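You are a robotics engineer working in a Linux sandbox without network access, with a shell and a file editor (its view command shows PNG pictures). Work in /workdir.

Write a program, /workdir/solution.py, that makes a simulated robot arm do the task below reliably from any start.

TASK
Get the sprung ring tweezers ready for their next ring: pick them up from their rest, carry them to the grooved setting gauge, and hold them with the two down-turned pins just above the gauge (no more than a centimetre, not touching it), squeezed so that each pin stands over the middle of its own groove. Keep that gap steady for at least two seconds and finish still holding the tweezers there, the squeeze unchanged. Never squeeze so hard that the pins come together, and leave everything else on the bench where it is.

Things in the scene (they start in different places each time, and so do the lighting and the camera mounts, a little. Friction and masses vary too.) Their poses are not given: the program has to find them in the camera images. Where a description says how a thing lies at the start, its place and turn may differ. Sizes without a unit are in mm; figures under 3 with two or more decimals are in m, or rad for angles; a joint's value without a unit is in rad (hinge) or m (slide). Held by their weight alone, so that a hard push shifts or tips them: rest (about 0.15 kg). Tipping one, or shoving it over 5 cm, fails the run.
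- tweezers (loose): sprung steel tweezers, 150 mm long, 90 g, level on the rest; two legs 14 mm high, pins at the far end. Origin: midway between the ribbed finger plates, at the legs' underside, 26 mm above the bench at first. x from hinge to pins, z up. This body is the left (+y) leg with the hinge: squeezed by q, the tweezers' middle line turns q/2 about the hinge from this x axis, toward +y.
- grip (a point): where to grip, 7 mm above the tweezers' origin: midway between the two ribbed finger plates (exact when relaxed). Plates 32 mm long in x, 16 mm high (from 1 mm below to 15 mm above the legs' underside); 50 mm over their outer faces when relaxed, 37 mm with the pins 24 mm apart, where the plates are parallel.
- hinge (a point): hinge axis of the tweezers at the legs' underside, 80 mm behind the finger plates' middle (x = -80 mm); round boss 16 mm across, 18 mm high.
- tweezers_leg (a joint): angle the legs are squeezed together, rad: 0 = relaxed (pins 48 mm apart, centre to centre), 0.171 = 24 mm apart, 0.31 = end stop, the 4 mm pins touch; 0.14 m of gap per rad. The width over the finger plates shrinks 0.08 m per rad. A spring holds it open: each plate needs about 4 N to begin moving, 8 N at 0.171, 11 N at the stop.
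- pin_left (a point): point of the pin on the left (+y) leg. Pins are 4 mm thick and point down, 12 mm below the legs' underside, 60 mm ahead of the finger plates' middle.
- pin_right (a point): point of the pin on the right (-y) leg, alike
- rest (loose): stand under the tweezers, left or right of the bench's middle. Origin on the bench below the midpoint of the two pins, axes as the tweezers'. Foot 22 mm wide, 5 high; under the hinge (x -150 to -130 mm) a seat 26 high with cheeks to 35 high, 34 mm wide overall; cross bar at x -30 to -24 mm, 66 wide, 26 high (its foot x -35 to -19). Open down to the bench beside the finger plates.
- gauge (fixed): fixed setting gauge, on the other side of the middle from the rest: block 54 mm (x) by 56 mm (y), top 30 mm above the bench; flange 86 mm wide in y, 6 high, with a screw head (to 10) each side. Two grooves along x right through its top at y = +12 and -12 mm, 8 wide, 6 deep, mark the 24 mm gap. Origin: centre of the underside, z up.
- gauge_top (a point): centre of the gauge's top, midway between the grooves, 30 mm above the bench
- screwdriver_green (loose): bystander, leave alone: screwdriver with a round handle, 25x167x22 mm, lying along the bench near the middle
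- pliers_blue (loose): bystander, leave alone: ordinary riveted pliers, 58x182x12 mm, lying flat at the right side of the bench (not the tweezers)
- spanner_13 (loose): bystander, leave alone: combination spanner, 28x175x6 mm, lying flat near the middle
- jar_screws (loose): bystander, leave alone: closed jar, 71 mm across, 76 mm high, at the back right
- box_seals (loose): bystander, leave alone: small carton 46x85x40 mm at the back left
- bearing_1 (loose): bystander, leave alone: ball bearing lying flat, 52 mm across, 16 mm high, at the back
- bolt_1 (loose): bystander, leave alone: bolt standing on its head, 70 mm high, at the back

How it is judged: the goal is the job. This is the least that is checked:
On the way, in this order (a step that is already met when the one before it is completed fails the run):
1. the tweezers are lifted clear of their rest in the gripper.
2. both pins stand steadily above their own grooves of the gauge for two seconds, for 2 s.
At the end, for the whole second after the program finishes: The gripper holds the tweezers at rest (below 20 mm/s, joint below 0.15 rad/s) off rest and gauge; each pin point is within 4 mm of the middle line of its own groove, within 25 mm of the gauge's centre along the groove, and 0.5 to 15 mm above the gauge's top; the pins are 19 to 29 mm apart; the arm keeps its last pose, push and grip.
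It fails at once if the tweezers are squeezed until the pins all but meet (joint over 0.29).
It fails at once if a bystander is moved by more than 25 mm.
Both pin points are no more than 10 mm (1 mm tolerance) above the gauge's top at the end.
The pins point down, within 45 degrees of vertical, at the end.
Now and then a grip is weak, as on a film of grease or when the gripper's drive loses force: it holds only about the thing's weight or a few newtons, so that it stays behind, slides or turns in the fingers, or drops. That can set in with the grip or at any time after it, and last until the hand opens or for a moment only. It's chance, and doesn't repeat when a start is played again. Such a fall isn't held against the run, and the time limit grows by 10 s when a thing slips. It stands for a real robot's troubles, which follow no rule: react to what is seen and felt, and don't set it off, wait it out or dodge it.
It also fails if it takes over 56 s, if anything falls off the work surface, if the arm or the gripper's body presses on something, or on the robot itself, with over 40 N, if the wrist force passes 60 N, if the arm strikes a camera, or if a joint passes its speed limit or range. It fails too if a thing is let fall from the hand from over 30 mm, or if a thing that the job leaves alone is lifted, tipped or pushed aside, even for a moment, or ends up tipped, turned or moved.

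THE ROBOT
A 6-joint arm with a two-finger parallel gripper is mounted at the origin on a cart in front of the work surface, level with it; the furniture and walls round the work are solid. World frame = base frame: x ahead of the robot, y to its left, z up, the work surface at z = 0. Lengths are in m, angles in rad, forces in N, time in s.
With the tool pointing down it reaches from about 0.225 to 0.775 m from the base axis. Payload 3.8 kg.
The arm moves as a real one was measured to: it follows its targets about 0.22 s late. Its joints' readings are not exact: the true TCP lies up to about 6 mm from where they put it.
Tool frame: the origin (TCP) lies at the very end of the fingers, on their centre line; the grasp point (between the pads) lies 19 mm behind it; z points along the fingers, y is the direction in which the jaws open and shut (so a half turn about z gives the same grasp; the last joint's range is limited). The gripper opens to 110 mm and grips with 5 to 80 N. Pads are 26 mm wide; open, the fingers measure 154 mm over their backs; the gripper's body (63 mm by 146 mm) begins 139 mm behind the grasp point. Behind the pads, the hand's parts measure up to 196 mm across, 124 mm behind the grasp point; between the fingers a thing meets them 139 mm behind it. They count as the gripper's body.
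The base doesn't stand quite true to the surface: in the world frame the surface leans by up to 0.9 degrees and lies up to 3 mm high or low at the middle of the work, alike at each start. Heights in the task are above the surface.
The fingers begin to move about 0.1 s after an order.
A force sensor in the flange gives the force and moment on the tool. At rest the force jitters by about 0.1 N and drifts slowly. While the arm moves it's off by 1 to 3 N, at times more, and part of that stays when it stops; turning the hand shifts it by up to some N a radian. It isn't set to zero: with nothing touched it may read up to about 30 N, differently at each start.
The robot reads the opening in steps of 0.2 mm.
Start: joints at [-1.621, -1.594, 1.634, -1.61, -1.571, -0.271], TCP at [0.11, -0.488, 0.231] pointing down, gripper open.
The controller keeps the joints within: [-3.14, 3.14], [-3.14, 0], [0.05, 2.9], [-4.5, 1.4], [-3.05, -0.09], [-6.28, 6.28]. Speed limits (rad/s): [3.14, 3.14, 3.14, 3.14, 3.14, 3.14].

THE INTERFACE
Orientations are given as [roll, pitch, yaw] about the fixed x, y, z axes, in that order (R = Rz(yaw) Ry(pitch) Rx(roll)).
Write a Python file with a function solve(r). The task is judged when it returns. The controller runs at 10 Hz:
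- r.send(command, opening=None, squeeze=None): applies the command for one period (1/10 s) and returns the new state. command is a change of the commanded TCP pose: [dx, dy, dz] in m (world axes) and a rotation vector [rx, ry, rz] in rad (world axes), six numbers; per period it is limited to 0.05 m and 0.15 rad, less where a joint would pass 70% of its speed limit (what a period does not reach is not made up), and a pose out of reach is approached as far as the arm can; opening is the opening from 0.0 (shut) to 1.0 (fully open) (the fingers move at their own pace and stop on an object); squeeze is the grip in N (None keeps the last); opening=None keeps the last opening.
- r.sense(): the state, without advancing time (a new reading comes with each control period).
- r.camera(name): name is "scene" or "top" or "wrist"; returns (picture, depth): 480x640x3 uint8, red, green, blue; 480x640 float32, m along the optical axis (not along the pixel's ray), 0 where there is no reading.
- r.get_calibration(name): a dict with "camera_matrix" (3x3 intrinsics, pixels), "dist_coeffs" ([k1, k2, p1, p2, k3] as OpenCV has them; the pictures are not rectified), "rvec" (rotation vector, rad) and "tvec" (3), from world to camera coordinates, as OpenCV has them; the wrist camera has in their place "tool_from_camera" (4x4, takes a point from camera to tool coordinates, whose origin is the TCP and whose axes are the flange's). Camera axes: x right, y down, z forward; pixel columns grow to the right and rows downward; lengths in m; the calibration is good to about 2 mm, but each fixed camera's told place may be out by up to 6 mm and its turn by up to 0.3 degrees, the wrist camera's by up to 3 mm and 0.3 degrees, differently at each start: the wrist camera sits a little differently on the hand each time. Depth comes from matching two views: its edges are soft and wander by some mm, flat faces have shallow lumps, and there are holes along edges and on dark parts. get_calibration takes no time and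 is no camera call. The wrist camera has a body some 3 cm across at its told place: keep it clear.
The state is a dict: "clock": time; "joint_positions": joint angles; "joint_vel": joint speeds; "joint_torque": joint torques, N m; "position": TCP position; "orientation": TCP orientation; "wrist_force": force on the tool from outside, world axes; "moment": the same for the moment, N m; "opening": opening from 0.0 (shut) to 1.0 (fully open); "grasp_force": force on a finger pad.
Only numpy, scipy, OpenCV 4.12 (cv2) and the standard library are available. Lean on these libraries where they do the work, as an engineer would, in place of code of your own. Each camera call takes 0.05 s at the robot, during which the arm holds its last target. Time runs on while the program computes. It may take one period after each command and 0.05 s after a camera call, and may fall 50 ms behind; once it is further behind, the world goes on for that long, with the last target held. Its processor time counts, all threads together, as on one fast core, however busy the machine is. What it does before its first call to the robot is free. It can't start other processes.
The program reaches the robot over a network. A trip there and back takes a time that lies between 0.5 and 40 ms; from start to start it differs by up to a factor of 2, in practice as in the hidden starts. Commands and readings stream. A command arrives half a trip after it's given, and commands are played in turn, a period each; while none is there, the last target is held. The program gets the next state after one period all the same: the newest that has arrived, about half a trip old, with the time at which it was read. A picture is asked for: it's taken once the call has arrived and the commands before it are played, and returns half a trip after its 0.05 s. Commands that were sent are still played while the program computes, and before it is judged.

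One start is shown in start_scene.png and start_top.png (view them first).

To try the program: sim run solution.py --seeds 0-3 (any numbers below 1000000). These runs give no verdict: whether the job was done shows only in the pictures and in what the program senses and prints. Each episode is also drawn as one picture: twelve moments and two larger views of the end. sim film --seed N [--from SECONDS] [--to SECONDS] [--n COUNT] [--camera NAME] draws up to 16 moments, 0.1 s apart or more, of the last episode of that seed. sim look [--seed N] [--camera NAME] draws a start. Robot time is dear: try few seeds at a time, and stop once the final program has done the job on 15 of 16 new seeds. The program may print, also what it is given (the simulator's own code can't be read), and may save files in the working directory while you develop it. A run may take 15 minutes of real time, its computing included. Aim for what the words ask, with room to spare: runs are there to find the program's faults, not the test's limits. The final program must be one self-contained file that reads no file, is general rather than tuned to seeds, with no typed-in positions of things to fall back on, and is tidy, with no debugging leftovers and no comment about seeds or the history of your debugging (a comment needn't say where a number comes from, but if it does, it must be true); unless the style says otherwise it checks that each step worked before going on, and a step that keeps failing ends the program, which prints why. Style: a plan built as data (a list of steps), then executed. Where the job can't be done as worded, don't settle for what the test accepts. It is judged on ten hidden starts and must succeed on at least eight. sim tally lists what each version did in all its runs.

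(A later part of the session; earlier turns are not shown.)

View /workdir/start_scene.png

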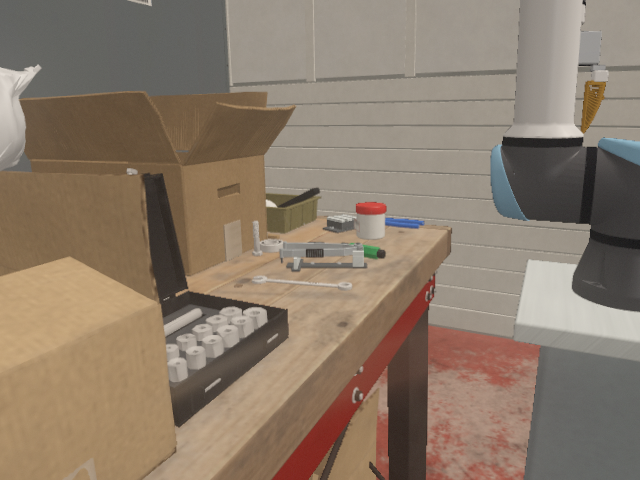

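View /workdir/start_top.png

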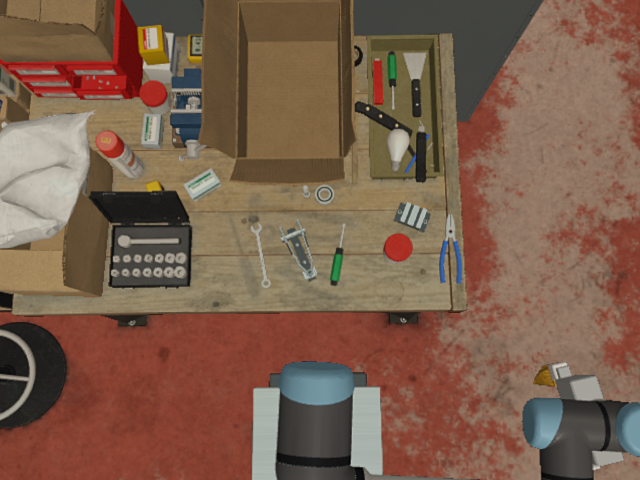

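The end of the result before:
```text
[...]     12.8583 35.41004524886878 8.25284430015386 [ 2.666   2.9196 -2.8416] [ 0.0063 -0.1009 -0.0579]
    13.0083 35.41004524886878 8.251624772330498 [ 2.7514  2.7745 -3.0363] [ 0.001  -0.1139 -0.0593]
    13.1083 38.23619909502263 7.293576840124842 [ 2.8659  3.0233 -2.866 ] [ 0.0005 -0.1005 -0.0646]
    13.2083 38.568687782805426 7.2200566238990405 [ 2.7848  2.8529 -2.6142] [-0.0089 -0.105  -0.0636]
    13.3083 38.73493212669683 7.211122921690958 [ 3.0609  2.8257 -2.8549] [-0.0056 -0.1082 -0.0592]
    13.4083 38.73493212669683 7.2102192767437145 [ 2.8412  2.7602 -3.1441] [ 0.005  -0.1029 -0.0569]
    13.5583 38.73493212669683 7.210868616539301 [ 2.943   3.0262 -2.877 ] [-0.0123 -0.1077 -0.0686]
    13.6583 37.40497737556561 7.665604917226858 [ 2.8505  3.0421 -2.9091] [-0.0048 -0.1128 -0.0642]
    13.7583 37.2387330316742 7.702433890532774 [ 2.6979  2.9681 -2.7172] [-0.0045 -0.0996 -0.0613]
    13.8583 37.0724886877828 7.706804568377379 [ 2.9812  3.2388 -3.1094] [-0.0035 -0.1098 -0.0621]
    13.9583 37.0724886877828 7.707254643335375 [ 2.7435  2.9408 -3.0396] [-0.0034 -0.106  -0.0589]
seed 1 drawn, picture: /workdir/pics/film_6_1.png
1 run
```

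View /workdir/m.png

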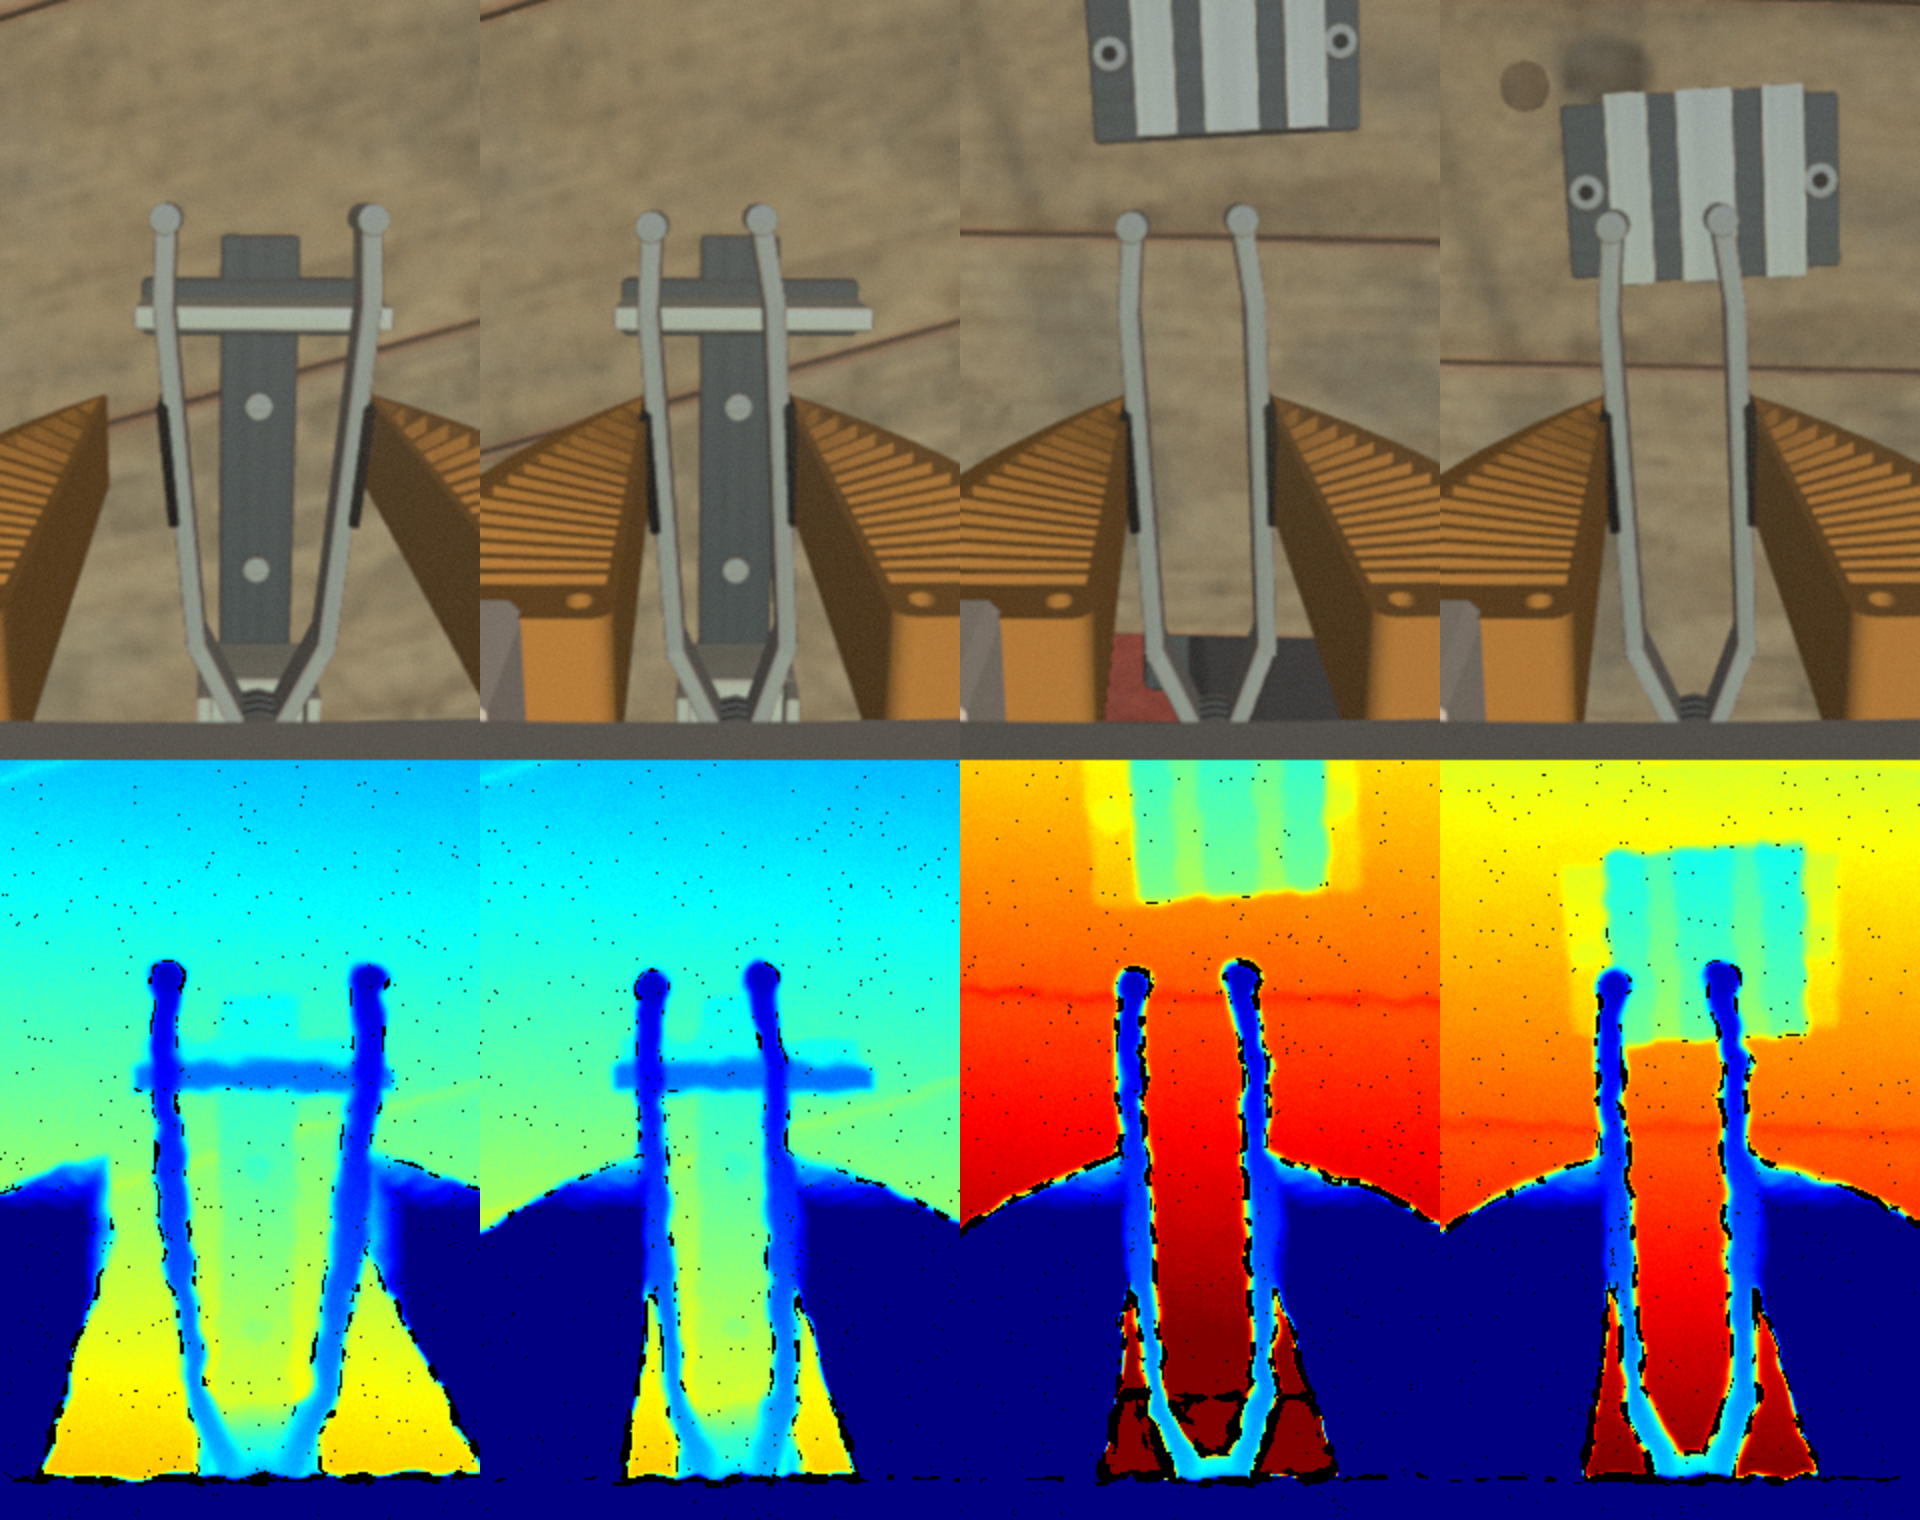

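```bash
cd /workdir; cat > solution.py <<'E'
"""Pick up the sprung ring tweezers and hold their pins over the grooves of the setting gauge.

The top camera finds tweezers and gauge roughly. Everything precise is measured with the wrist
camera, which sees pins and gauge in one picture, so that errors of arm and camera mount cancel.
The pin gap is set by the position of the jaws, never by force.

Poses are 4x4 matrices. The tweezers' frame has its origin at the grip point and x along their
middle line; the gauge's frame has its origin at the centre of its top. Units: m, rad, N, s.
"""
from collections import Counter, namedtuple
from functools import cached_property

import cv2
import numpy as np
from scipy.ndimage import map_coordinates
from scipy.optimize import least_squares
from scipy.spatial import cKDTree
from scipy.spatial.transform import Rotation

MM = 1e-3

# Tweezers. LEG is the relaxed left leg's centre line, from the hinge, as the wrist camera shows it.
LEG = np.array([[7, 6.1], [31, 17.0], [119, 24.5], [140, 24.0]]) * MM
LEG_WIDTH = 4.6 * MM
HEAD_RADIUS = 3.5 * MM
HINGE_X = -80 * MM
LEG_TOP, HEAD_TOP, LEG_BOTTOM, PIN_POINT = 7 * MM, 9 * MM, -7 * MM, -19 * MM
GRIP_ON_REST, GRIP_ON_BENCH = 33 * MM, 14 * MM
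GAP, SQUEEZE_AT_GAP, WIDTH_AT_GAP = 24 * MM, 0.171, 37 * MM
WIDTH_PER_GAP = 0.08 / 0.14

# Gauge: the three bright lands between its grooves, as spans in y.
LANDS = np.array([[-28, -16], [-8, 8], [16, 28]]) * MM
GAUGE_HALF_LENGTH, GAUGE_HEIGHT = 27 * MM, 30 * MM

# Hand
STROKE = 110 * MM
PAD_DEPTH = 19 * MM
LOOK_WIDTH, REACH_WIDTH = 85 * MM, 64 * MM
WIDTH_RANGE = (33 * MM, 40 * MM)
GRIP_LIMIT = 20.0
HAND_DOWN = np.diag([-1.0, 1.0, -1.0, 1.0])  # tool in the tweezers' frame: camera over the pins

# Job
SEARCH_X, SEARCH_Y = (0.30, 0.70), (-0.45, 0.40)  # the part of the bench the arm works on
CARRY_HEIGHT = 46 * MM  # of the tweezers' lowest point
STAND_OFF = 35 * MM  # pins short of the gauge's centre, so that they do not hide it
HOVER = 5.5 * MM  # pin points over the gauge's top
HOLD_TIME = 3.0
TIME_LIMIT, SLIP_ALLOWANCE = 54.0, 10.0
MAX_FAULTS = 4  # of one kind


class Fault(Exception):
    """A step did not work."""


class Unseen(Fault):
    """The gauge was not made out."""


class Missed(Fault):
    """The tweezers were not found, or are not in the hand."""


class Shifted(Fault):
    """The tweezers or the pins are not where they were expected."""


class Slipped(Fault):
    """The tweezers are in the hand, but too badly held to go on."""


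# ---------------------------------------------------------------- geometry

def pose(position=(0, 0, 0), yaw=0.0, pitch=0.0, roll=0.0):
    T = np.eye(4)
    T[:3, :3] = Rotation.from_euler("xyz", [roll, pitch, yaw]).as_matrix()
    T[:3, 3] = position
    return T


def apply(T, points):
    return np.asarray(points) @ T[:3, :3].T + T[:3, 3]


def angles(T):
    """Roll, pitch and yaw of a pose."""
    return Rotation.from_matrix(T[:3, :3]).as_euler("xyz")


def raised(T, height):
    return pose((0, 0, height)) @ T


def difference(a, b):
    """Translation and rotation vector, in world axes, that take pose a to pose b."""
    return np.r_[b[:3, 3] - a[:3, 3], Rotation.from_matrix(b[:3, :3] @ a[:3, :3].T).as_rotvec()]


def both_legs(left, z, squeeze):
    """Points given on the relaxed left leg, from the hinge, on both legs in the tweezers' frame."""
    c, s = np.cos(squeeze / 2), np.sin(squeeze / 2)
    x, y = (np.atleast_2d(left) @ [[c, -s], [s, c]]).T
    points = np.c_[x + HINGE_X, y, np.broadcast_to(z, x.shape)]
    return np.vstack([points, points * [1, -1, 1]])


def along_leg(x):
    return np.c_[x, np.interp(x, *LEG.T)]


def leg_tops(squeeze, start=12 * MM, step=2 * MM):
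    x = np.arange(LEG[-1, 0], start, -step)
    return both_legs(along_leg(x), np.where(x > LEG[-1, 0] - HEAD_RADIUS, HEAD_TOP, LEG_TOP), squeeze)


def tweezers_outline(squeeze):
    line = along_leg(np.r_[34:62:2, 98:135:1] * MM)
    side = [0, LEG_WIDTH / 2]
    turn = np.linspace(-2.3, 2.3, 30)
    head = LEG[-1] + HEAD_RADIUS * np.c_[np.cos(turn), np.sin(turn)]
    return np.vstack([both_legs(np.vstack([line - side, line + side]), LEG_TOP, squeeze),
                      both_legs(head, HEAD_TOP, squeeze)])


def pin_points(squeeze):
    return both_legs(LEG[-1], PIN_POINT, squeeze)


def gauge_outline():
    length = np.linspace(-GAUGE_HALF_LENGTH, GAUGE_HALF_LENGTH, 28)
    sides = [(x, y, 0) for y in LANDS.ravel() for x in length]
    ends = [(x, y, 0) for x in length[[0, -1]] for span in LANDS for y in np.linspace(*span, 8)]
    return np.array(sides + ends)


Tweezers = namedtuple("Tweezers", "pose squeeze")


# ---------------------------------------------------------------- pictures

class Camera:
    def __init__(self, calibration):
        self.matrix = np.array(calibration["camera_matrix"], float)
        self.distortion = np.array(calibration["dist_coeffs"], float)
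        self.calibration = calibration

    @cached_property
    def rays(self):
        pixels = np.dstack(np.meshgrid(np.arange(640.0), np.arange(480.0))).reshape(-1, 1, 2)
        flat = cv2.undistortPoints(pixels, self.matrix, self.distortion).reshape(480, 640, 2)
        return np.dstack([flat, np.ones((480, 640))]).astype(np.float32)

    def project(self, points):
        flat = points[..., :2] / points[..., 2:]
        r2 = (flat ** 2).sum(-1, keepdims=True)
        k1, k2, _, _, k3 = self.distortion
        return flat * (1 + r2 * (k1 + r2 * (k2 + r2 * k3))) * np.diag(self.matrix)[:2] + self.matrix[:2, 2]


class View:
    """One picture with its depth, placed in the world."""

    def __init__(self, camera, camera_pose, picture, depth):
        self.camera, self.pose, self.picture, self.depth = camera, camera_pose, picture, depth
        self.inverse = np.linalg.inv(camera_pose)

    def project(self, points):
        return self.camera.project(apply(self.inverse, points))

    def sample(self, image, points, order=1):
        u, v = self.project(points).T
        return map_coordinates(image, [v, u], order=order, mode="nearest")

    def points(self, mask):
        mask = mask & (self.depth > 0)
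        return apply(self.pose, self.camera.rays[mask] * self.depth[mask][:, None])

    def rectify(self, image, grid, z):
        """The image as seen straight from above, true to scale at height z."""
        pixels = self.project(np.dstack([grid.xy, np.full(grid.shape, z)])).astype(np.float32)
        return cv2.remap(image, pixels, None, cv2.INTER_LINEAR, borderMode=cv2.BORDER_REPLICATE)

    @cached_property
    def cloud(self):
        thinned = np.zeros(self.depth.shape, bool)
        thinned[::2, ::2] = True
        return self.points(thinned)

    @cached_property
    def smooth_depth(self):
        return cv2.medianBlur(np.where(self.depth > 0, self.depth, 9).astype(np.float32), 3)

    @cached_property
    def nearest(self):
        return cv2.erode(self.smooth_depth, np.ones((7, 7), np.uint8))

    @cached_property
    def ridges(self):
        """Points on the crests of thin raised things."""
        behind = cv2.morphologyEx(self.nearest, cv2.MORPH_CLOSE, np.ones((31, 31), np.uint8))
        return self.points((behind - self.smooth_depth > 7 * MM) & (self.smooth_depth - self.nearest < 2 * MM))

    @cached_property
    def edge_distance(self):
        smooth = cv2.GaussianBlur(self.picture, (0, 0), 0.8)
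        return cv2.distanceTransform(255 - cv2.Canny(smooth, 25, 60, L2gradient=True), cv2.DIST_L2, 5)

    def depth_excess(self, points):
        """How far behind each point the nearest surface seen around it lies."""
        return self.sample(self.nearest, points, order=0) - apply(self.inverse, points)[:, 2]

    def shows(self, points):
        u, v = self.project(points).T
        inside = (u > 2) & (u < 637) & (v > 2) & (v < 477)
        return inside & (self.depth_excess(points) > -9 * MM)


class Grid:
    """Square cells in the world's x (rows) and y (columns)."""

    def __init__(self, xs, ys, cell):
        self.cell, self.corner = cell, np.array([xs[0], ys[0]])
        self.xy = np.dstack(np.meshgrid(np.arange(*xs, cell), np.arange(*ys, cell), indexing="ij"))
        self.shape = self.xy.shape[:2]

    @classmethod
    def around(cls, centre, radius, cell):
        return cls(centre[0] + np.array([-radius, radius]), centre[1] + np.array([-radius, radius]), cell)

    def mark(self, points):
        index = np.round((points[:, :2] - self.corner) / self.cell).astype(int)
        index = index[((index >= 0) & (index < self.shape)).all(1)]
        image = np.zeros(self.shape, np.float32)
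        image[tuple(index.T)] = 1
        return image


# A sketch is a list of bars (start, end, width in mm; grey level), drawn in turn on bench grey.
BENCH_GREY = 0.3
GAUGE_SKETCH = [((-27, 0), (27, 0), 86, 0.0)] + [
    ((-27, (a + b) / 2), (27, (a + b) / 2), b - a, 1.0) for a, b in LANDS / MM]
LEGS_SKETCH = [((a[0] - 80, side * a[1]), (b[0] - 80, side * b[1]), 5, 1.0)
               for side in (1, -1) for a, b in zip(LEG / MM, LEG[1:] / MM)]
REST_SKETCH = [((-92, 0), (50, 0), 22, 0.0), ((25, 0), (41, 0), 66, 0.0),
               ((30, 0), (36, 0), 66, 1.0), ((-90, 0), (-70, 0), 34, 0.8)] + LEGS_SKETCH


def draw(sketch, yaw, cell):
    """The sketch as a template whose centre pixel is the thing's origin."""
    turn = pose(yaw=yaw)[:2, :2]
    bars = []
    for start, end, width, grey in sketch:
        start, end = np.array(start, float), np.array(end, float)
        side = (end - start)[::-1] * [-1, 1] * width / 2 / np.linalg.norm(end - start)
        bars.append((np.array([start + side, end + side, end - side, start - side]) @ turn.T * MM / cell, grey))
    half = np.ceil(np.abs(np.vstack([corners for corners, _ in bars])).max(0)).astype(int) + 2
    fine = 4
    canvas = np.full((2 * half + 1) * fine, BENCH_GREY, np.float32)
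    for corners, grey in bars:
        cv2.fillConvexPoly(canvas, np.round((corners + half + 0.5) * fine - 0.5).astype(np.int32)[:, ::-1], grey)
    small = cv2.resize(canvas, None, fx=1 / fine, fy=1 / fine, interpolation=cv2.INTER_AREA)
    return cv2.GaussianBlur(small, (0, 0), 0.7)


def match(image, grid, sketch, yaws, z):
    """Pose of the best match of a sketch in a view from above, and its correlation."""
    best = (None, -1.0)
    for yaw in yaws:
        template = draw(sketch, yaw, grid.cell)
        scores = cv2.matchTemplate(image.astype(np.float32), template, cv2.TM_CCOEFF_NORMED)
        _, score, _, (column, row) = cv2.minMaxLoc(scores)
        if score > best[1]:
            xy = grid.xy[row + template.shape[0] // 2, column + template.shape[1] // 2]
            best = (pose((*xy, z), yaw), score)
    return best


def snap_to_edges(view, outline, start):
    """Parameters that lay outline(parameters) on the picture's edges, and the share that fits."""
    seen = view.shows(outline(start))
    if seen.mean() < 0.4:
        return start, 0.0
    fit = least_squares(lambda p: view.sample(view.edge_distance, outline(start + p)[seen]),
                        np.zeros(len(start)), x_scale=1.0, loss="soft_l1", max_nfev=20)
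    return start + fit.x, np.mean(fit.fun < 1.5)


def fit_tweezers(view, guess):
    """Refine a guess, first on the legs' crests in depth, then on their edges. None if it fails."""
    def moved(T, p):  # p in mm and in hundredths of a radian
        return T @ pose(p[:3] * MM, *p[3:6] / 100)

    T, squeeze = guess
    ridges = view.ridges[np.linalg.norm(view.ridges - T[:3, 3], axis=1) < 0.1][::2]
    for gate in np.array([9, 7, 5, 4, 3, 3]) * MM:
        distance, index = cKDTree(apply(T, leg_tops(squeeze, step=MM))).query(ridges)
        near = distance < gate
        if near.sum() < 60:
            return None
        fit = least_squares(
            lambda p: np.r_[(apply(moved(T, p), leg_tops(squeeze + p[6] / 100, step=MM)[index[near]])
                             - ridges[near]).ravel() / MM, p], np.zeros(7), method="lm", max_nfev=24)
        T, squeeze = moved(T, fit.x), squeeze + fit.x[6] / 100

    def outline(p):
        return apply(moved(T, np.r_[p[:2], 0, p[2], 0, 0]), tweezers_outline(squeeze + p[3] / 100))

    fits = [snap_to_edges(view, outline, np.array([x, 0.0, 0.0, 0.0])) for x in (-4, -2, 0, 2, 4)]
    p, share = max(fits, key=lambda fit: fit[1])
    found = Tweezers(moved(T, np.r_[p[:2], 0, p[2], 0, 0]), squeeze + p[3] / 100)
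    return found if share > 0.6 and support(view, found) > 0.7 else None


def support(view, tweezers):
    """Share of the legs' front parts that the depth picture shows where they are believed to be."""
    tops = apply(tweezers.pose, leg_tops(tweezers.squeeze, start=105 * MM))
    return np.mean(np.abs(view.depth_excess(tops) + MM) < 3.5 * MM)


def best_guess(view, poses, squeeze):
    """The pose among many whose legs lie closest to the crests in the view."""
    tops = leg_tops(squeeze, step=6 * MM)
    distance, _ = cKDTree(view.ridges).query([apply(T, tops) for T in poses], distance_upper_bound=8 * MM)
    return Tweezers(poses[np.minimum(distance, 8 * MM).mean(1).argmin()], squeeze)


def find_lying_tweezers(view, near):
    """Relaxed tweezers on the rest, the bench or the gauge, somewhere about a position."""
    grid = Grid.around(near, 0.2, 2.5 * MM)
    crests = cv2.GaussianBlur(grid.mark(view.ridges[view.ridges[:, 2] < 0.075]), (0, 0), 1.0)
    crests += np.random.default_rng(0).normal(0, 0.02, grid.shape)  # no blank patch may correlate
    flat, _ = match(crests, grid, LEGS_SKETCH, np.radians(np.arange(-180, 180, 5)), 0.0)
    poses = [raised(flat, z) @ pose(pitch=pitch, roll=roll) for z in np.arange(5, 55, 4) * MM
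             for pitch in np.radians(np.arange(-24, 13, 4)) for roll in np.radians([-15, 0, 15])]
    return fit_tweezers(view, best_guess(view, poses, 0.0))


def find_held_tweezers(view, expected):
    """Tweezers in the hand, which may have slid down or turned about the jaws' axis."""
    if support(view, expected) > 0.8 and (found := fit_tweezers(view, expected)):
        return found
    poses = [raised(expected.pose, -z) @ pose((x, 0, 0), pitch=pitch) for z in np.arange(-4, 26, 4) * MM
             for x in np.array([-8, 0, 8]) * MM for pitch in np.radians(np.arange(-84, 60, 4))]
    return fit_tweezers(view, best_guess(view, poses, expected.squeeze))


def fit_gauge(view, guess):
    """Refine the gauge's pose: its top from depth, its place from the lands' edges. None if it fails."""
    local = apply(np.linalg.inv(guess), view.cloud)
    x, y, z = np.abs(local.T)
    on_land = (y < 5 * MM) | (np.abs(y - 22 * MM) < 3 * MM)
    top = local[on_land & (x < 22 * MM) & (z < 12 * MM), 2]
    if len(top) < 100:
        return None
    level = raised(guess, np.median(top))
    outline = gauge_outline()

    def placed(p):  # p in mm and in hundredths of a radian
        return level @ pose(np.r_[p[:2], 0] * MM, p[2] / 100)

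    p, share = snap_to_edges(view, lambda p: apply(placed(p), outline), np.zeros(3))
    return placed(p) if share > 0.7 else None


def find_gauge(view, rough):
    grid = Grid.around(rough[:3, 3], 0.085, MM)
    near = view.cloud[np.linalg.norm(view.cloud - rough[:3, 3], axis=1) < 22 * MM]
    if len(near) < 100:
        return None
    z = np.median(near[:, 2])
    yaws = angles(rough)[2] + np.radians(np.arange(-10, 11, 2))
    return fit_gauge(view, match(view.rectify(view.picture[..., 2], grid, z), grid, GAUGE_SKETCH, yaws, z)[0])


def free_spot(top_view, near):
    """A bare patch of bench with room for the tweezers and the open fingers, close to a position."""
    grid = Grid(SEARCH_X, SEARCH_Y, 2 * MM)
    colour = top_view.rectify(top_view.picture, grid, 0.0)
    unusual = np.abs(colour.astype(int) - cv2.medianBlur(colour, 41)).max(2) > 35
    cloud = top_view.cloud
    bare = cv2.dilate(grid.mark(cloud[np.abs(cloud[:, 2]) < 15 * MM]), np.ones((5, 5), np.uint8))
    clutter = cv2.blur((unusual | (bare == 0)).astype(np.float32), (50, 95), borderType=cv2.BORDER_REPLICATE)
    cost = clutter + 0.03 * np.linalg.norm(grid.xy - near[:2], axis=2)
    cost[np.linalg.norm(grid.xy, axis=2) > 0.56] = np.inf
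    return grid.xy[np.unravel_index(cost.argmin(), grid.shape)] + [10 * MM, 0]


# ---------------------------------------------------------------- robot

class Robot:
    """Smooth straight moves, the jaws and the cameras."""

    def __init__(self, r):
        self.r = r
        self.state = r.sense()
        self.target = self.tool
        self.top, self.wrist = (Camera(r.get_calibration(name)) for name in ("top", "wrist"))
        self.mount = np.array(self.wrist.calibration["tool_from_camera"], float)

    @property
    def tool(self):
        return pose(self.state["position"], *self.state["orientation"][::-1])

    @property
    def width(self):
        return self.state["opening"] * STROKE

    def step(self, change=np.zeros(6), width=None):
        self.state = self.r.send(change, None if width is None else width / STROKE, GRIP_LIMIT)
        self.target[:3, 3] += change[:3]
        self.target[:3, :3] = Rotation.from_rotvec(change[3:]).as_matrix() @ self.target[:3, :3]

    def wait(self, periods):
        for _ in range(periods):
            self.step()

    def settle(self):
        for _ in range(12):
            self.step()
            error = difference(self.tool, self.target)
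            if np.linalg.norm(error[:3]) < 0.3 * MM and np.linalg.norm(error[3:]) < 0.002:
                return

    def move(self, goal, speed, width=None, watch=None):
        """Go to a pose, calling watch() after each period; speed is the peak speed."""
        for _ in range(2):
            change = difference(self.target, goal)
            duration = 1.5 * max(np.linalg.norm(change[:3]) / speed, np.linalg.norm(change[3:]) / 0.9)
            t = np.linspace(0, 1, max(int(np.ceil(duration * 10)), 3) + 1)
            for share in np.diff(3 * t ** 2 - 2 * t ** 3):
                self.step(change * share, width)
                if watch:
                    watch()
            self.settle()
            if np.linalg.norm(self.tool[:3, 3] - goal[:3, 3]) < 2 * MM:
                return
            if watch:
                watch()
            self.target = self.tool
        raise Fault("the arm does not reach its target")

    def descend(self, goal, speed):
        """Move down, but yield and stop if the hand meets something. True if it got there."""
        zero = np.array(self.state["wrist_force"])

        def feel():
            if np.linalg.norm(self.state["wrist_force"] - zero) > 10:
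                raise Fault("contact")

        try:
            self.move(goal, speed, watch=feel)
        except Fault:
            self.step(difference(self.target, raised(self.tool, 2 * MM)))
            self.settle()
            return False
        return True

    def jaws(self, width, periods):
        for value in np.linspace(self.width, width, periods + 1)[1:]:
            self.step(width=value)
        self.wait(4)

    def top_view(self):
        from_world = np.eye(4)
        from_world[:3, :3] = Rotation.from_rotvec(np.ravel(self.top.calibration["rvec"])).as_matrix()
        from_world[:3, 3] = np.ravel(self.top.calibration["tvec"])
        return View(self.top, np.linalg.inv(from_world), *self.r.camera("top"))

    def wrist_view(self):
        picture, depth = self.r.camera("wrist")
        self.state = self.r.sense()
        return View(self.wrist, self.tool @ self.mount, picture, depth)

    def centre_camera(self):
        """Correct the wrist camera's sideways place, so that the open fingers stand symmetrically."""
        x, y, z = apply(np.linalg.inv(self.tool), self.wrist_view().cloud).T
        y = y[(np.abs(x) < 7 * MM) & (z > -70 * MM) & (z < -15 * MM) & (np.abs(np.abs(y) - self.width / 2) < 8 * MM)]
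        if min((y > 0).sum(), (y < 0).sum()) > 30:
            self.mount[1, 3] -= (np.median(y[y > 0]) + np.median(y[y < 0])) / 2


# ---------------------------------------------------------------- steps

class Job:
    """The steps of the plan and what they know. Each raises a Fault if it did not work."""

    def __init__(self, r):
        self.robot = Robot(r)
        self.overview = None  # top picture of the bench, without the arm in it
        self.gauge = None  # pose in the world
        self.lying = None  # tweezers' pose in the world before they are gripped
        self.floor = None  # height, in that frame, of whatever lies where the fingers go
        self.held = None  # Tweezers in the tool frame
        self.width = WIDTH_AT_GAP  # order to the jaws
        self.set_back = 0.0  # of the pins along the grooves
        self.over_start = True  # the hand has not left the place where it gripped

    # -- picking up

    def survey(self):
        self.overview = view = self.robot.top_view()
        grid = Grid(SEARCH_X, SEARCH_Y, 2 * MM)
        image = view.rectify(view.picture[..., 2], grid, GAUGE_HEIGHT)
        yaws = np.radians(np.arange(-60, 61, 5))
        self.gauge, gauge_score = match(image, grid, GAUGE_SKETCH, yaws, GAUGE_HEIGHT)
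        self.lying, rest_score = match(image, grid, REST_SKETCH, yaws, GRIP_ON_REST)
        if gauge_score < 0.5 or rest_score < 0.3:
            raise Fault(f"the top camera does not show gauge and tweezers ({gauge_score:.2f}, {rest_score:.2f})")
        self.robot.move(raised(self.viewpoint(0.09), 0.03), 0.35, LOOK_WIDTH)
        self.robot.centre_camera()

    def viewpoint(self, height):
        above = pose((*self.lying[:2, 3], height), angles(self.lying)[2])
        return above @ pose((-30 * MM, 0, 0)) @ HAND_DOWN

    def locate(self):
        found = find_lying_tweezers(self.robot.wrist_view(), self.lying[:3, 3])
        if not found:
            raise Missed("the wrist camera does not show the tweezers lying upright")
        self.robot.move(self.viewpoint_over(found), 0.15)
        view = self.robot.wrist_view()
        found = fit_tweezers(view, found)
        if not found:
            raise Missed("the tweezers are not made out from close by")
        self.lying = found.pose
        x, y, z = apply(np.linalg.inv(self.lying), view.cloud).T
        beside = (np.abs(x) < 15 * MM) & (np.abs(np.abs(y) - 36 * MM) < 5 * MM) & (z < 15 * MM)
        self.floor = np.percentile(z[beside], 95) if beside.sum() > 20 else -GRIP_ON_BENCH

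    def viewpoint_over(self, tweezers):
        self.lying = tweezers.pose
        return self.viewpoint(self.lying[2, 3] + 45 * MM)

    def reach(self):
        tips = max(-PAD_DEPTH, self.floor + 4 * MM)
        if tips > 0:
            raise Missed("there is no room for the fingers beside the finger plates")
        self.robot.move(self.lying @ pose((0, 0, 22 * MM)) @ HAND_DOWN, 0.15, REACH_WIDTH)
        if not self.robot.descend(self.lying @ pose((0, 0, tips)) @ HAND_DOWN, 0.05):
            raise Missed("the fingers met something on the way down")

    def grip(self):
        self.width, self.over_start = WIDTH_AT_GAP, True
        self.held = Tweezers(np.linalg.inv(self.robot.tool) @ self.lying, SQUEEZE_AT_GAP)
        self.robot.jaws(self.width, 7)
        self.feel()

    def lift(self):
        level = pose(self.robot.target[:3, 3], angles(self.lying)[2]) @ HAND_DOWN
        self.robot.move(self.at_carry_height(level), 0.06, watch=self.feel)
        self.inspect()
        self.over_start = False

    # -- watching the grip

    def in_world(self):
        return Tweezers(self.robot.tool @ self.held.pose, self.held.squeeze)

    def at_carry_height(self, tool):
        hinge = [[HINGE_X - 8 * MM, 0, LEG_BOTTOM]]
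        lowest = apply(tool @ self.held.pose, np.vstack([pin_points(self.held.squeeze), hinge]))[:, 2].min()
        return raised(tool, CARRY_HEIGHT - lowest)

    def feel(self):
        """The spring pushes back on the pads for as long as the tweezers are between them."""
        if self.robot.state["grasp_force"] < 1 and self.robot.width < self.width + 3 * MM:
            self.lying = self.in_world().pose
            raise Missed("the tweezers are not in the hand")

    def watcher(self):
        """A watch for moves: feels each period and looks every third."""
        periods = iter(range(1, 1000))

        def watch():
            self.feel()
            if next(periods) % 3 == 0 and support(self.robot.wrist_view(), self.in_world()) < 0.5:
                raise Shifted("the tweezers moved in the hand")

        return watch

    def inspect(self):
        """Measure the tweezers in the hand, judge the grip and return the view."""
        self.robot.settle()
        self.feel()
        view = self.robot.wrist_view()
        found = find_held_tweezers(view, self.in_world())
        if not found:
            raise Slipped("the tweezers are not made out in the hand")
        self.held = Tweezers(np.linalg.inv(self.robot.tool) @ found.pose, found.squeeze)
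        roll, pitch, _ = np.degrees(angles(HAND_DOWN @ self.held.pose))
        depth = -self.held.pose[2, 3]
        if abs(pitch) > 10 or abs(roll) > 8 or depth < min(8 * MM, -self.floor - 8 * MM):
            raise Slipped(f"the tweezers sit badly: pitch {pitch:.0f} deg, {depth / MM:.0f} mm from the fingertips")
        if self.robot.width > self.width + 3 * MM:
            raise Slipped("the jaws give way to the spring")
        return view

    # -- at the gauge

    def tool_for(self, along, height):
        """Upright tool pose with the pins across the grooves, their midpoint at (along, 0, height)."""
        pins = apply(HAND_DOWN @ self.held.pose, pin_points(self.held.squeeze))
        across = pins[0] - pins[1]
        skew = np.arctan2(-across[0], across[1])
        return self.gauge @ pose((along, 0, height), -skew) @ pose(-pins.mean(0)) @ HAND_DOWN

    def carry(self):
        self.robot.move(self.at_carry_height(self.robot.target), 0.06, watch=self.feel)
        self.robot.move(self.at_carry_height(self.tool_for(-STAND_OFF, 0)), 0.2, watch=self.watcher())

    def locate_gauge(self):
        gauge = find_gauge(self.inspect(), self.gauge)
        if gauge is None:
            raise Unseen("the wrist camera does not show the gauge")
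        self.gauge = gauge
        # Stay short of the gauge's centre if the wrist camera would come close to something tall.
        camera = (self.tool_for(0, HOVER) @ self.robot.mount)[:3, 3]
        room = np.sort(np.linalg.norm(self.overview.cloud - camera, axis=1))[5]
        self.set_back = np.clip(40 * MM - room, 0, 12 * MM)

    def set_gap(self):
        for _ in range(4):
            pins = pin_points(self.held.squeeze)
            excess = pins[0, 1] - pins[1, 1] - GAP
            if abs(excess) < 0.5 * MM:
                return
            self.width = np.clip(self.width - excess * WIDTH_PER_GAP, *WIDTH_RANGE)
            self.robot.jaws(self.width, 1)
            self.inspect()
        if abs(excess) > 1.5 * MM:
            raise Slipped("the pin gap does not follow the jaws")

    def pins_over_gauge(self):
        """Both pin points in the gauge's frame, from one picture of pins and gauge."""
        gauge = fit_gauge(self.inspect(), self.gauge)
        if gauge is None:
            raise Unseen("the gauge is not made out under the pins")
        self.gauge = gauge
        return apply(np.linalg.inv(gauge) @ self.in_world().pose, pin_points(self.held.squeeze))

    def is_placed(self, pins, tolerance):
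        wanted = [[-self.set_back, GAP / 2, HOVER], [-self.set_back, -GAP / 2, HOVER]]
        return (np.abs(pins - wanted) < tolerance * np.array([3, 1, 1.5])).all()

    def lower(self):
        self.robot.move(self.tool_for(-self.set_back, HOVER + 7 * MM), 0.07, watch=self.feel)
        self.pins_over_gauge()
        for _ in range(3):
            self.robot.move(self.tool_for(-self.set_back, HOVER), 0.03, watch=self.feel)
            pins = self.pins_over_gauge()
            if self.is_placed(pins, 0.8 * MM):
                return
        if not self.is_placed(pins, 1.5 * MM):
            raise Shifted("the pins do not settle over the grooves")

    def hold(self):
        end, width = self.robot.state["clock"] + HOLD_TIME, self.robot.width
        while self.robot.state["clock"] < end:
            for _ in range(4):
                self.robot.step()
                if abs(self.robot.width - width) > 0.7 * MM:
                    raise Shifted("the squeeze changed")
            pins = self.pins_over_gauge()
            if not self.is_placed(pins, 2 * MM):
                raise Shifted("the pins left their place")
        print("pin points in the gauge's frame, mm:", np.round(pins / MM, 1).tolist())

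    # -- recovering

    def lay_down(self):
        """Put badly held tweezers back where they were gripped, or else on a bare patch of bench."""
        robot = self.robot
        if self.over_start:
            place = self.lying
        else:
            robot.move(self.at_carry_height(robot.target), 0.08, watch=self.feel)
            place = pose((*free_spot(self.overview, robot.tool[:3, 3]), 0))
            robot.move(pose((*place[:2, 3], robot.target[2, 3])) @ HAND_DOWN, 0.15, watch=self.feel)
            cloud = robot.wrist_view().cloud
            bench = np.median(cloud[np.linalg.norm(cloud - place[:3, 3], axis=1) < 0.07, 2])
            place, self.floor = raised(place, np.clip(bench, -0.012, 0.012) + GRIP_ON_BENCH), -GRIP_ON_BENCH
        tips = max(self.held.pose[2, 3] + MM, self.floor + 5 * MM)
        robot.descend(place @ pose((0, 0, tips)) @ HAND_DOWN, 0.05)
        self.lying = place
        robot.jaws(REACH_WIDTH, 6)

    def back_off(self):
        """Open the hand and rise to where the wrist camera has a wide view."""
        robot = self.robot
        robot.settle()
        if robot.width < REACH_WIDTH - 3 * MM:
            robot.jaws(REACH_WIDTH, 2)
        robot.move(raised(robot.target, max(0.08 - robot.target[2, 3], 0)), 0.12)
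        robot.move(self.viewpoint(0.12), 0.2, LOOK_WIDTH)


# ---------------------------------------------------------------- plan

PICK = [Job.locate, Job.reach, Job.grip, Job.lift]
PRESENT = [Job.carry, Job.locate_gauge, Job.set_gap, Job.lower, Job.hold]
PLAN = [Job.survey] + PICK + PRESENT

# What replaces the rest of the plan after each kind of fault; any other fault ends the program.
RECOVERY = {
    Missed: [Job.back_off] + PICK + PRESENT,
    Slipped: [Job.lay_down, Job.back_off] + PICK + PRESENT,
    Shifted: [Job.inspect] + PRESENT,
    Unseen: PRESENT,
}


def solve(r):
    job, steps, faults = Job(r), list(PLAN), Counter()
    while steps:
        step = steps.pop(0)
        clock = job.robot.state["clock"]
        if clock > TIME_LIMIT + (SLIP_ALLOWANCE if faults else 0):
            print(f"stopped before {step.__name__}: out of time")
            return
        try:
            step(job)
        except Fault as fault:
            kind = type(fault)
            faults[kind] += 1
            print(f"{job.robot.state['clock']:.1f} s, {step.__name__}: {fault}")
            if kind not in RECOVERY or faults[kind] >= MAX_FAULTS:
                print("stopped: the job is not done")
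                return
            steps = list(RECOVERY[kind])
    print(f"done after {job.robot.state['clock']:.1f} s")
E
cat > off.py <<'E'
import pickle,glob,time,solution as S,numpy as np,cv2
from solution import *
np.set_printoptions(precision=2,suppress=True,linewidth=200)
cv2.setNumThreads(1)
o=S.snap_to_edges
def sn(*a):
    r=o(*a); L.append(round(r[1],2)); return r
S.snap_to_edges=sn; L=[]
def P(T): return None if T is None else (T[:3,3]*1e3,np.degrees(angles(T)))
for f in sorted(glob.glob('d/start*')):
    D=pickle.load(open(f,'rb')); (im,d),c=D['top']
    W=np.eye(4);W[:3,:3]=cv2.Rodrigues(c['rvec'])[0];W[:3,3]=c['tvec']
    v=View(Camera(c),np.linalg.inv(W),im,d); t=time.process_time()
    grid=Grid(SEARCH_X,SEARCH_Y,.002); image=v.rectify(im[...,2],grid,.03); y=np.radians(np.arange(-60,61,5))
    for sk in (GAUGE_SKETCH,REST_SKETCH):
        T,s=match(image,grid,sk,y,.03); im2=image.copy(); im2[np.linalg.norm(grid.xy-T[:2,3],axis=2)<.07]=np.median(image)
        print(P(T),round(s,2),'second',round(match(im2,grid,sk,y,.03)[1],2))
    print(time.process_time()-t,free_spot(v,np.array([.48,0])))
out=[]
for f,keys in (('p1','abcde'),('p2',['a','c','d','d2','e','e2','f','f2','g320','g350','g336'])):
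    D=pickle.load(open(f'd/{f}.pkl','rb'))
    for k in keys:
        (im,d),s,c=D[k]; tool=pose(s['position'],*s['orientation'][::-1]); cam=Camera(c); cam.rays
        v=View(cam,tool@c['tool_from_camera'],im,d); t=time.process_time(); L.clear(); tw=g=None
        if (f,k) in [('p1','a'),('p1','b'),('p1','c'),('p2','a')]:
            tw=find_lying_tweezers(v,np.array([.48,-.14,0])); print(f,k,tw and (P(tw.pose),round(tw.squeeze,3)),L,round(time.process_time()-t,2))
        elif f=='p2':
            tw=find_held_tweezers(v,Tweezers(tool@HAND_DOWN@pose((0,0,.019)),.171))
            print(f,k,tw and (P(np.linalg.inv(tool@HAND_DOWN)@tw.pose),apply(np.linalg.inv(tool@HAND_DOWN)@tw.pose,pin_points(tw.squeeze)).ravel()*1e3,round(pin_points(tw.squeeze)[0,1]*2e3,2),support(v,tw)),L,round(time.process_time()-t,2))
        if s['position'][1]>0:
            L.clear();t=time.process_time(); g=find_gauge(v,pose((.543,.139,.03),0)); print('   gauge',P(g),L,round(time.process_time()-t,2))
        I=cv2.resize(im[...,::-1],None,fx=3,fy=3,interpolation=2)
        pts=[]
        if tw: pts+=list(v.project(apply(tw.pose,tweezers_outline(tw.squeeze))))
        if g is not None: pts+=list(v.project(apply(g,gauge_outline())))
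        for p in pts: cv2.circle(I,tuple(np.round(p*3+1).astype(int).tolist()),1,(0,0,255),-1)
        if (f,k) in [('p1','b'),('p2','e'),('p2','f')]: out.append(I[:1150,780:1320])
cv2.imwrite('m.png',np.hstack(out))
E
OMP_NUM_THREADS=1 python3 off.py
```

View /workdir/m.png

```text
(array([546., -88.,  30.]), array([  0.,   0., -20.])) 0.91 second 0.53
(array([466., 208.,  30.]), array([  0.,   0., -20.])) 0.66 second 0.39
0.560786175 [0.49 0.11]
(array([558.,  62.,  30.]), array([  0.,   0., -15.])) 0.89 second 0.63
(array([ 500., -238.,   30.]), array([0., 0., 5.])) 0.7 second 0.42
0.5360703020000002 [0.46 0.15]
(array([538., 242.,  30.]), array([  0.,   0., -15.])) 0.93 second 0.54
(array([ 502., -106.,   30.]), array([ 0.,  0., 10.])) 0.74 second 0.43
0.5283807500000002 [0.47 0.14]
(array([546., 142.,  30.]), array([0., 0., 5.])) 0.88 second 0.48
(array([ 476., -144.,   30.]), array([  0.,   0., -15.])) 0.72 second 0.4
0.4239716849999997 [0.47 0.23]
p1 a ((array([ 480.1 , -152.22,   36.37]), array([ -1.53,  -0.29, -15.89])), np.float64(-0.004)) [np.float64(1.0), np.float64(1.0), np.float64(1.0), np.float64(1.0), np.float64(1.0)] 0.56
p1 b ((array([ 480.21, -151.78,   36.78]), array([ -1.17,  -0.43, -15.89])), np.float64(-0.002)) [np.float64(0.92), np.float64(0.91), np.float64(1.0), np.float64(1.0), np.float64(1.0)] 0.79
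p1 c ((array([ 480.67, -151.74,   36.96]), array([ -0.87,  -0.39, -15.91])), np.float64(-0.002)) [np.float64(0.88), np.float64(0.88), np.float64(1.0), np.float64(1.0), np.float64(1.0)] 0.73
   gauge (array([551.27, 134.82,  33.08]), array([0.  , 0.  , 4.21])) [np.float64(0.99)] 0.08
   gauge (array([551.38, 135.1 ,  32.99]), array([0.  , 0.  , 4.06])) [np.float64(1.0)] 0.1
p2 a ((array([ 480.4 , -151.89,   36.75]), array([ -0.98,  -0.53, -15.79])), np.float64(-0.002)) [np.float64(1.0), np.float64(1.0), np.float64(1.0), np.float64(1.0), np.float64(1.0)] 0.72
p2 c ((array([-1.94,  3.1 , 20.13]), array([-0.89, -0.49,  3.76])), array([58.71, 19.76,  1.46, 60.4 , -6.07,  1.86]), np.float64(25.88), np.float64(1.0)) [np.float64(1.0), np.float64(1.0), np.float64(1.0), np.float64(1.0), np.float64(1.0)] 0.68
p2 d ((array([-1.95,  3.08, 20.02]), array([-1.51, -1.  ,  3.61])), array([58.92, 19.38,  1.76, 60.54, -6.45,  2.44]), np.float64(25.89), np.float64(1.0)) [np.float64(1.0), np.float64(1.0), np.float64(1.0), np.float64(1.0), np.float64(1.0)] 0.55
p2 d2 ((array([-1.96,  3.08, 20.05]), array([-1.4 , -0.95,  3.62])), array([58.9 , 19.44,  1.76, 60.52, -6.4 ,  2.39]), np.float64(25.9), np.float64(1.0)) [np.float64(1.0), np.float64(1.0), np.float64(1.0), np.float64(1.0), np.float64(1.0)] 0.65
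p2 e ((array([-1.88,  3.05, 19.98]), array([-1.48, -1.11,  3.6 ])), array([59.03, 19.33,  1.85, 60.64, -6.44,  2.52]), np.float64(25.82), np.float64(1.0)) [np.float64(1.0), np.float64(1.0), np.float64(1.0), np.float64(1.0), np.float64(1.0)] 0.57
   gauge (array([551.2 , 135.08,  33.11]), array([0.  , 0.  , 4.25])) [np.float64(0.99)] 0.07
p2 e2 ((array([-1.93,  3.06, 20.07]), array([-1.37, -1.08,  3.6 ])), array([58.97, 19.37,  1.93, 60.58, -6.39,  2.55]), np.float64(25.82), np.float64(1.0)) [np.float64(1.0), np.float64(1.0), np.float64(1.0), np.float64(1.0), np.float64(1.0)] 0.78
   gauge (array([551.26, 135.05,  33.13]), array([0.  , 0.  , 4.24])) [np.float64(0.99)] 0.09
p2 f ((array([-1.93,  3.09, 20.08]), array([-1.36, -1.04,  3.54])), array([58.97, 19.41,  1.89, 60.56, -6.52,  2.51]), np.float64(25.99), np.float64(1.0)) [np.float64(1.0), np.float64(1.0), np.float64(1.0), np.float64(1.0), np.float64(1.0)] 0.84
   gauge (array([551.29, 135.01,  33.07]), array([0.  , 0.  , 4.21])) [np.float64(0.98)] 0.11
p2 f2 ((array([-1.99,  3.07, 20.05]), array([-1.37, -1.03,  3.56])), array([58.89, 19.42,  1.85, 60.5 , -6.52,  2.48]), np.float64(25.99), np.float64(1.0)) [np.float64(1.0), np.float64(1.0), np.float64(1.0), np.float64(1.0), np.float64(0.99)] 0.87
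   gauge (array([551.3 , 134.98,  33.14]), array([0.  , 0.  , 4.14])) [np.float64(0.98)] 0.08
p2 g320 ((array([-2.21,  3.14, 20.06]), array([-1.41, -1.03,  3.68])), array([58.86, 18.16,  1.89, 60.33, -4.87,  2.46]), np.float64(23.08), np.float64(1.0)) [np.float64(0.99), np.float64(0.99), np.float64(0.99), np.float64(0.99), np.float64(0.99)] 0.86
   gauge (array([551.27, 135.03,  33.14]), array([0.  , 0.  , 4.18])) [np.float64(0.98)] 0.09
p2 g350 ((array([-1.72,  3.04, 20.06]), array([-1.22, -1.17,  3.54])), array([59.  , 20.75,  2.02, 60.76, -7.84,  2.63]), np.float64(28.65), np.float64(1.0)) [np.float64(1.0), np.float64(1.0), np.float64(1.0), np.float64(1.0), np.float64(1.0)] 0.83
   gauge (array([551.31, 135.01,  33.03]), array([0.  , 0.  , 4.13])) [np.float64(0.99)] 0.06
p2 g336 ((array([-1.88,  3.08, 20.06]), array([-1.42, -1.17,  3.52])), array([59.06, 19.37,  2.  , 60.65, -6.56,  2.65]), np.float64(25.99), np.float64(1.0)) [np.float64(1.0), np.float64(1.0), np.float64(1.0), np.float64(1.0), np.float64(1.0)] 0.79
   gauge (array([551.23, 135.01,  33.1 ]), array([0.  , 0.  , 4.16])) [np.float64(0.97)] 0.08
```

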